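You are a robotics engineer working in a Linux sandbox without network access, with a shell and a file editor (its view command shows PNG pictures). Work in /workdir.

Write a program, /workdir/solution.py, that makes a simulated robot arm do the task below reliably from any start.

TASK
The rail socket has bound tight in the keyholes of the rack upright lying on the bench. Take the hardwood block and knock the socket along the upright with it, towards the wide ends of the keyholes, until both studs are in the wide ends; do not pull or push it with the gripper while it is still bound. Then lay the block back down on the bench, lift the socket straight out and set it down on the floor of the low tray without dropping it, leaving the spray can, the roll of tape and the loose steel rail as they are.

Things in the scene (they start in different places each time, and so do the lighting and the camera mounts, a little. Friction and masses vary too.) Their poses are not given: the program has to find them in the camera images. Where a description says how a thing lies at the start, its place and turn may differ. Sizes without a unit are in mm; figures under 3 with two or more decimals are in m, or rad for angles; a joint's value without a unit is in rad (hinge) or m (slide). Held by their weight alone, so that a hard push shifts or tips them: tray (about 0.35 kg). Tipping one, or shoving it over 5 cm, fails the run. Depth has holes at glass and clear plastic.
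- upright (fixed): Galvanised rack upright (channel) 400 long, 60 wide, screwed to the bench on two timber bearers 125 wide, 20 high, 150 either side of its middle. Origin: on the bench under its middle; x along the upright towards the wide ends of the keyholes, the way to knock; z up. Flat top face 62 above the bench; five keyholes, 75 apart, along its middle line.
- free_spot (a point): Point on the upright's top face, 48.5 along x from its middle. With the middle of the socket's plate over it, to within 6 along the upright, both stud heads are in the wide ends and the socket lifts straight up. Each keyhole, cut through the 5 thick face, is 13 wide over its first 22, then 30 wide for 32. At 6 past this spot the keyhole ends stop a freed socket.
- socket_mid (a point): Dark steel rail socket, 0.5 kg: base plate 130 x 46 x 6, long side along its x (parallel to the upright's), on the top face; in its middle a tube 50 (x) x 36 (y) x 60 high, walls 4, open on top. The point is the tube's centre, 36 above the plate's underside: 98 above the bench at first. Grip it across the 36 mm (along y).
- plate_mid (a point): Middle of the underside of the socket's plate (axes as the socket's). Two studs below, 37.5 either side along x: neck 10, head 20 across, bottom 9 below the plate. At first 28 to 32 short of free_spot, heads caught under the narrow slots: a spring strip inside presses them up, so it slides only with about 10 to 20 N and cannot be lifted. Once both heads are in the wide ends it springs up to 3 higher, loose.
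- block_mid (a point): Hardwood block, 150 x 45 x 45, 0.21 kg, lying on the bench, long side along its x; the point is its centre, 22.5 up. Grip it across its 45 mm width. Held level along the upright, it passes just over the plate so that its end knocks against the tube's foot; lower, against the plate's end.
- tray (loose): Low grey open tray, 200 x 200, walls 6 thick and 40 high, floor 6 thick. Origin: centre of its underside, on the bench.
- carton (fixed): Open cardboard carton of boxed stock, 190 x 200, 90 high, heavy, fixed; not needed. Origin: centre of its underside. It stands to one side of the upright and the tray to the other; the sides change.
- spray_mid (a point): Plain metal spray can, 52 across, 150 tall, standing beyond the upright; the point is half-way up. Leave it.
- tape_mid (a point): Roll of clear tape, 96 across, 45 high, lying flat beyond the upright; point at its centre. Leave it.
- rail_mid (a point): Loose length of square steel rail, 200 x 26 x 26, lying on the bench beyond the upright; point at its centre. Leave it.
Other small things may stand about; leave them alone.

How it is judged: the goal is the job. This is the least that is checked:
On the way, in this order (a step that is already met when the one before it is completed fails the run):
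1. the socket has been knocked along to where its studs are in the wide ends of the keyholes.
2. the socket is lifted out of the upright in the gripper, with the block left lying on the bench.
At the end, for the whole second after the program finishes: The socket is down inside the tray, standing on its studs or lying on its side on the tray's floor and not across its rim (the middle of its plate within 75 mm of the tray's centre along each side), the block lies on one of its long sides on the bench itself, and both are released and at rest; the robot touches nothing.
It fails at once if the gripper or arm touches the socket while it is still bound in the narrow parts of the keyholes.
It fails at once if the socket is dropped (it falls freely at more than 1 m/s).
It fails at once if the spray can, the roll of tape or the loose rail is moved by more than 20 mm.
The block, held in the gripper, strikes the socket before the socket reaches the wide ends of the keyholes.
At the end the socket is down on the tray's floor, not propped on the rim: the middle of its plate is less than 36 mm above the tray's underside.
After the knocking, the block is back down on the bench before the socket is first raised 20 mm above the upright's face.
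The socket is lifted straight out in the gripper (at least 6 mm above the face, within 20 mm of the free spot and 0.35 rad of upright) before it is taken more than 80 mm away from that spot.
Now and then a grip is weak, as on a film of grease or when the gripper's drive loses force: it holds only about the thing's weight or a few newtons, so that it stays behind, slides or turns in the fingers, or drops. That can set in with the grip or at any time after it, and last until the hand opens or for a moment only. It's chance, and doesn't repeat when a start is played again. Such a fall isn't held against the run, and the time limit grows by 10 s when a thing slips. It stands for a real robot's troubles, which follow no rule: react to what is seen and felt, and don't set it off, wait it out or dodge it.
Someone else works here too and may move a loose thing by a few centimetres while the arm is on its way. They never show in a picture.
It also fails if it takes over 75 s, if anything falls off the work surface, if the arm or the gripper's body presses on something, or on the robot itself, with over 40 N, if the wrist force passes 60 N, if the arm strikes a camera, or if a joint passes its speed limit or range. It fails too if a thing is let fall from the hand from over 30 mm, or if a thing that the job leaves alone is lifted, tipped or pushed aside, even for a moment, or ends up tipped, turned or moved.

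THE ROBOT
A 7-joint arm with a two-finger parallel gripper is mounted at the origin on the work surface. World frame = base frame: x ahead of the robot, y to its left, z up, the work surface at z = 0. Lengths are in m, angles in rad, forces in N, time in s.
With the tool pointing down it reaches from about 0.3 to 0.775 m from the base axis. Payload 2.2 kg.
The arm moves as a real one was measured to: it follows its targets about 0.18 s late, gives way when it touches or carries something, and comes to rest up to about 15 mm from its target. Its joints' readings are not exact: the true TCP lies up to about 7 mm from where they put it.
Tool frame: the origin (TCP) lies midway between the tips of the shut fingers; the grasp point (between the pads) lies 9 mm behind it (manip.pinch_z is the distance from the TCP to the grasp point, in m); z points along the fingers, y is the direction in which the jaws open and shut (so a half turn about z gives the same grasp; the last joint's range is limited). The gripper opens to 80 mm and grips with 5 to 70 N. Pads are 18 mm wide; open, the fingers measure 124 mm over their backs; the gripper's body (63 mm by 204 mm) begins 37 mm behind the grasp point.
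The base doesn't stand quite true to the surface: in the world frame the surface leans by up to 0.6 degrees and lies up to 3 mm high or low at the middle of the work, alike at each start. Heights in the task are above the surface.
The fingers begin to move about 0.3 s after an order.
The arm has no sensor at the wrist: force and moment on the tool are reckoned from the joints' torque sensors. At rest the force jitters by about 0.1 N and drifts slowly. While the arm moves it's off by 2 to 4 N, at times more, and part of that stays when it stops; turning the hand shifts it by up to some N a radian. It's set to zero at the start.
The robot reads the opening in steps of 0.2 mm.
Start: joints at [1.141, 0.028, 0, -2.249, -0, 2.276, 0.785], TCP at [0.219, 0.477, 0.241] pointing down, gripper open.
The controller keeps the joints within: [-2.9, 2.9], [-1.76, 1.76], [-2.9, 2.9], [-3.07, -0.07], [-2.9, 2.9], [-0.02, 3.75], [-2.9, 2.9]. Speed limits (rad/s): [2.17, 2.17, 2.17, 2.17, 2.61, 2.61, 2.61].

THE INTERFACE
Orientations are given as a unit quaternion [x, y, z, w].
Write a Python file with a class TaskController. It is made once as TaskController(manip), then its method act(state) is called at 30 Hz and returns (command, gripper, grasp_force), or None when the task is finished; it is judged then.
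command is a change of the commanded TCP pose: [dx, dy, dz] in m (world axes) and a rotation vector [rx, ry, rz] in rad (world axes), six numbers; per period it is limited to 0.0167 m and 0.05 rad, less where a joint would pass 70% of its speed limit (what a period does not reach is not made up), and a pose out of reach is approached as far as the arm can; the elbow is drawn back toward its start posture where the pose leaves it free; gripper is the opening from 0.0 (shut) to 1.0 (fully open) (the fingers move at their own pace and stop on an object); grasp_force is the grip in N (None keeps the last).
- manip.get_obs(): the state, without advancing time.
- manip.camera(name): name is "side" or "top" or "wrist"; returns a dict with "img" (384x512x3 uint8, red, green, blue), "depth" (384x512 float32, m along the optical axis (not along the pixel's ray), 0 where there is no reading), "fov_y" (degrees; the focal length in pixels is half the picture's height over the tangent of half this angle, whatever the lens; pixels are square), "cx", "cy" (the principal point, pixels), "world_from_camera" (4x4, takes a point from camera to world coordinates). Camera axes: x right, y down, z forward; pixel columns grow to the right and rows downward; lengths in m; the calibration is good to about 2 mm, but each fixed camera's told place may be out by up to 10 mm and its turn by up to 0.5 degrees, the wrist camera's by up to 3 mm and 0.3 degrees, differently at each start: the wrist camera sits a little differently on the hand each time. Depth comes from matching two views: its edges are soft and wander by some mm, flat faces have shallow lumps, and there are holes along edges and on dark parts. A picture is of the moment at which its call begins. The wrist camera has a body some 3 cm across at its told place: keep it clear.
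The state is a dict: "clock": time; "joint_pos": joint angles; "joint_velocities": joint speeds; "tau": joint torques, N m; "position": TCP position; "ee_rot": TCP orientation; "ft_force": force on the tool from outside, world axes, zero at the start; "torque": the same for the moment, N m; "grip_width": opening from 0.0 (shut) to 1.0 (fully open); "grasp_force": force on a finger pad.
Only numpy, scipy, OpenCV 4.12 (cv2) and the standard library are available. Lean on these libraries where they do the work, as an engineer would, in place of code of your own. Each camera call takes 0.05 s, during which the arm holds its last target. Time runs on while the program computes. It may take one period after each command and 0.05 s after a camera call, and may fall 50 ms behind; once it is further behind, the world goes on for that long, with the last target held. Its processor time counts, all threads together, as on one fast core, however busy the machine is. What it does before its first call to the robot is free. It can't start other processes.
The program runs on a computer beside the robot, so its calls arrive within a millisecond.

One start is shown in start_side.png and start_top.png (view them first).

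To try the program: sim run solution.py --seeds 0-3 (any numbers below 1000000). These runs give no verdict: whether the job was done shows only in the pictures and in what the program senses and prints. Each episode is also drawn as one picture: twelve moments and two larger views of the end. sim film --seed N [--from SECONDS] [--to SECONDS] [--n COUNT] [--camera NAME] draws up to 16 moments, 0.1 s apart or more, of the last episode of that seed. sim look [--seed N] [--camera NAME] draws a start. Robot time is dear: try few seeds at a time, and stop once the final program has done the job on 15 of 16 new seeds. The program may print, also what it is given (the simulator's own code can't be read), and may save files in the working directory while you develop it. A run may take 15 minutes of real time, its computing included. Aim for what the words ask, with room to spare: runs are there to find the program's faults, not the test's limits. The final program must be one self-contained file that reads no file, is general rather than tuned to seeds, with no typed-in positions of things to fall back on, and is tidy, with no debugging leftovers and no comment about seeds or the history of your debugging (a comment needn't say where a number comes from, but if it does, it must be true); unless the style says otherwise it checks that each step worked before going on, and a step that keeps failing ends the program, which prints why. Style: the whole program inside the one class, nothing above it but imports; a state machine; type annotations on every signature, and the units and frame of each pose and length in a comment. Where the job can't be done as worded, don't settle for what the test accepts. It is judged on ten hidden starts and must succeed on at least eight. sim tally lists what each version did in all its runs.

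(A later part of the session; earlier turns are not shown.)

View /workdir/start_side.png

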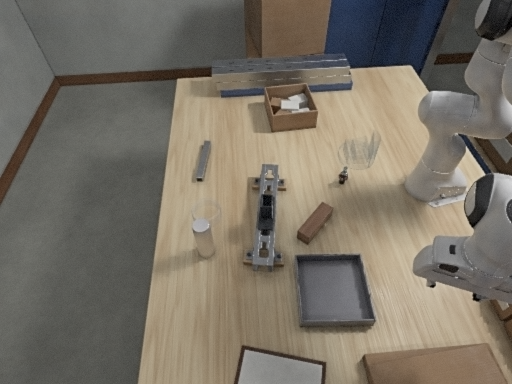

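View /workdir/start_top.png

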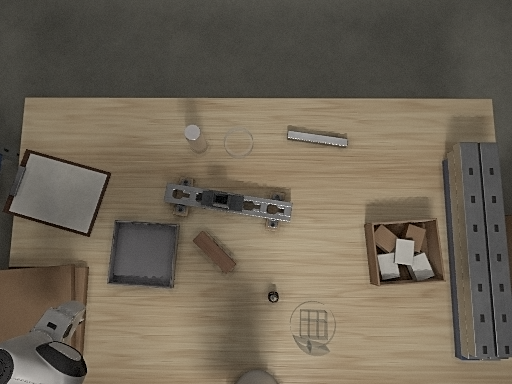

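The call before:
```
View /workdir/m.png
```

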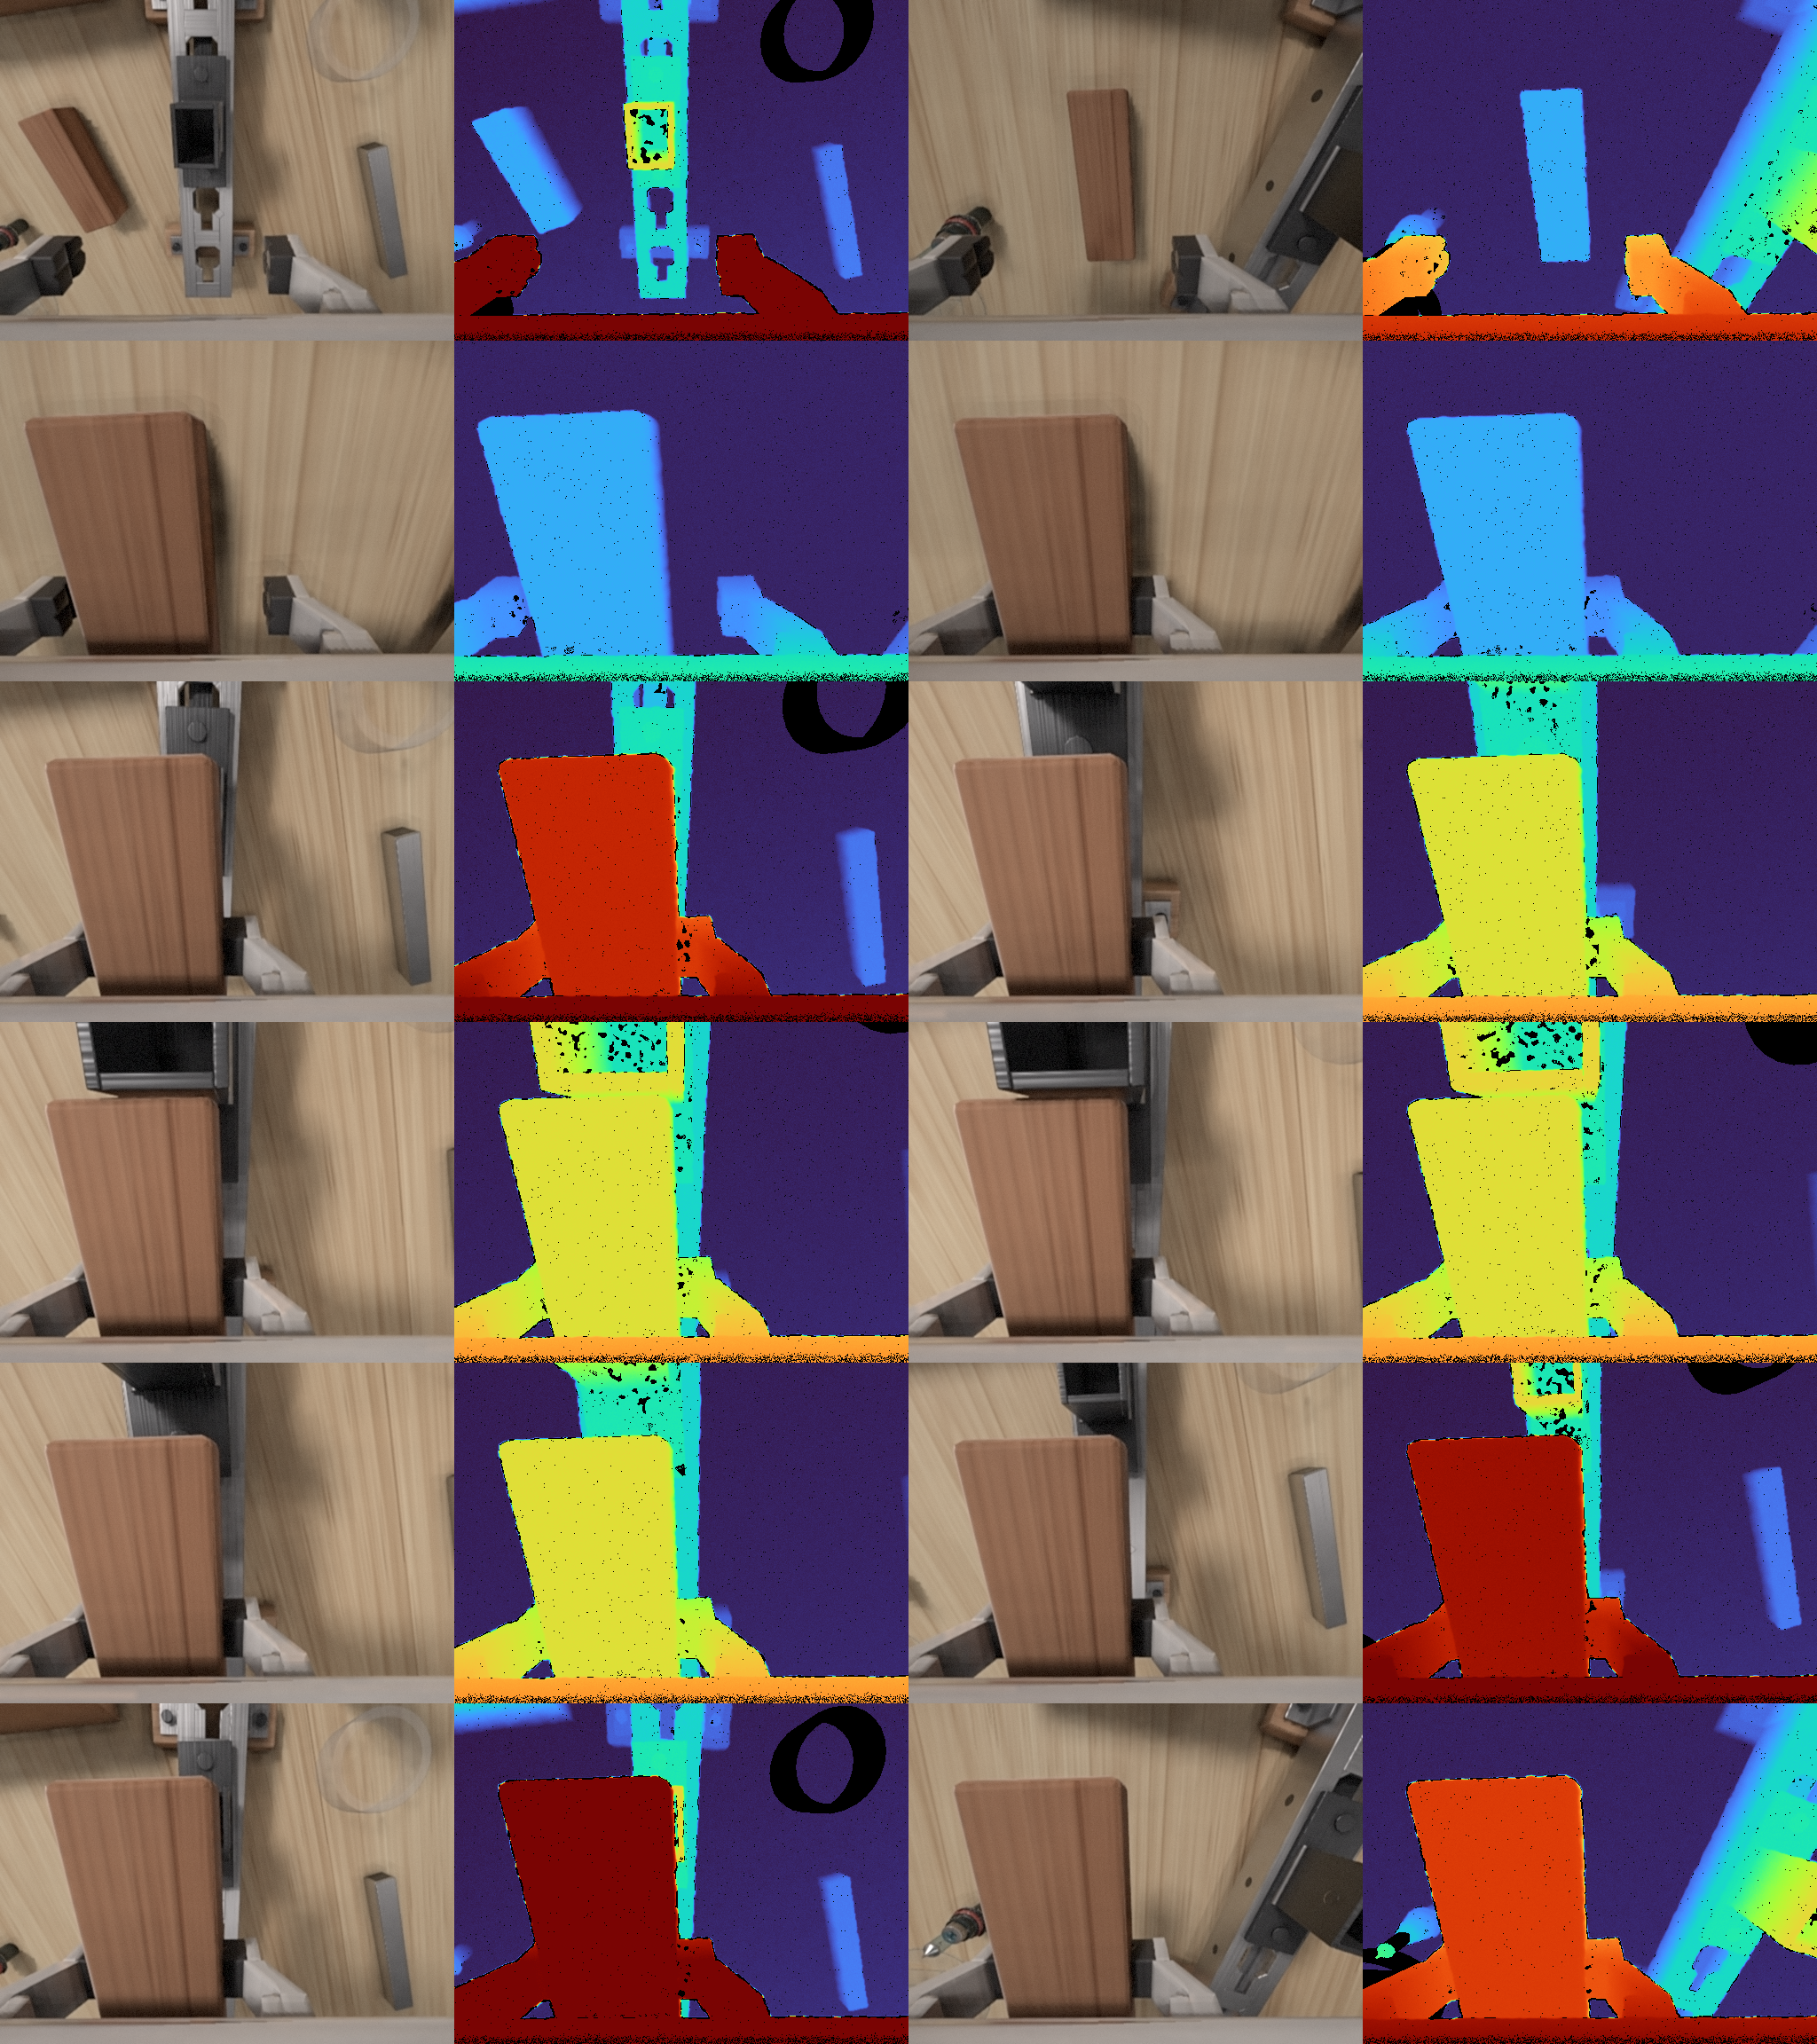

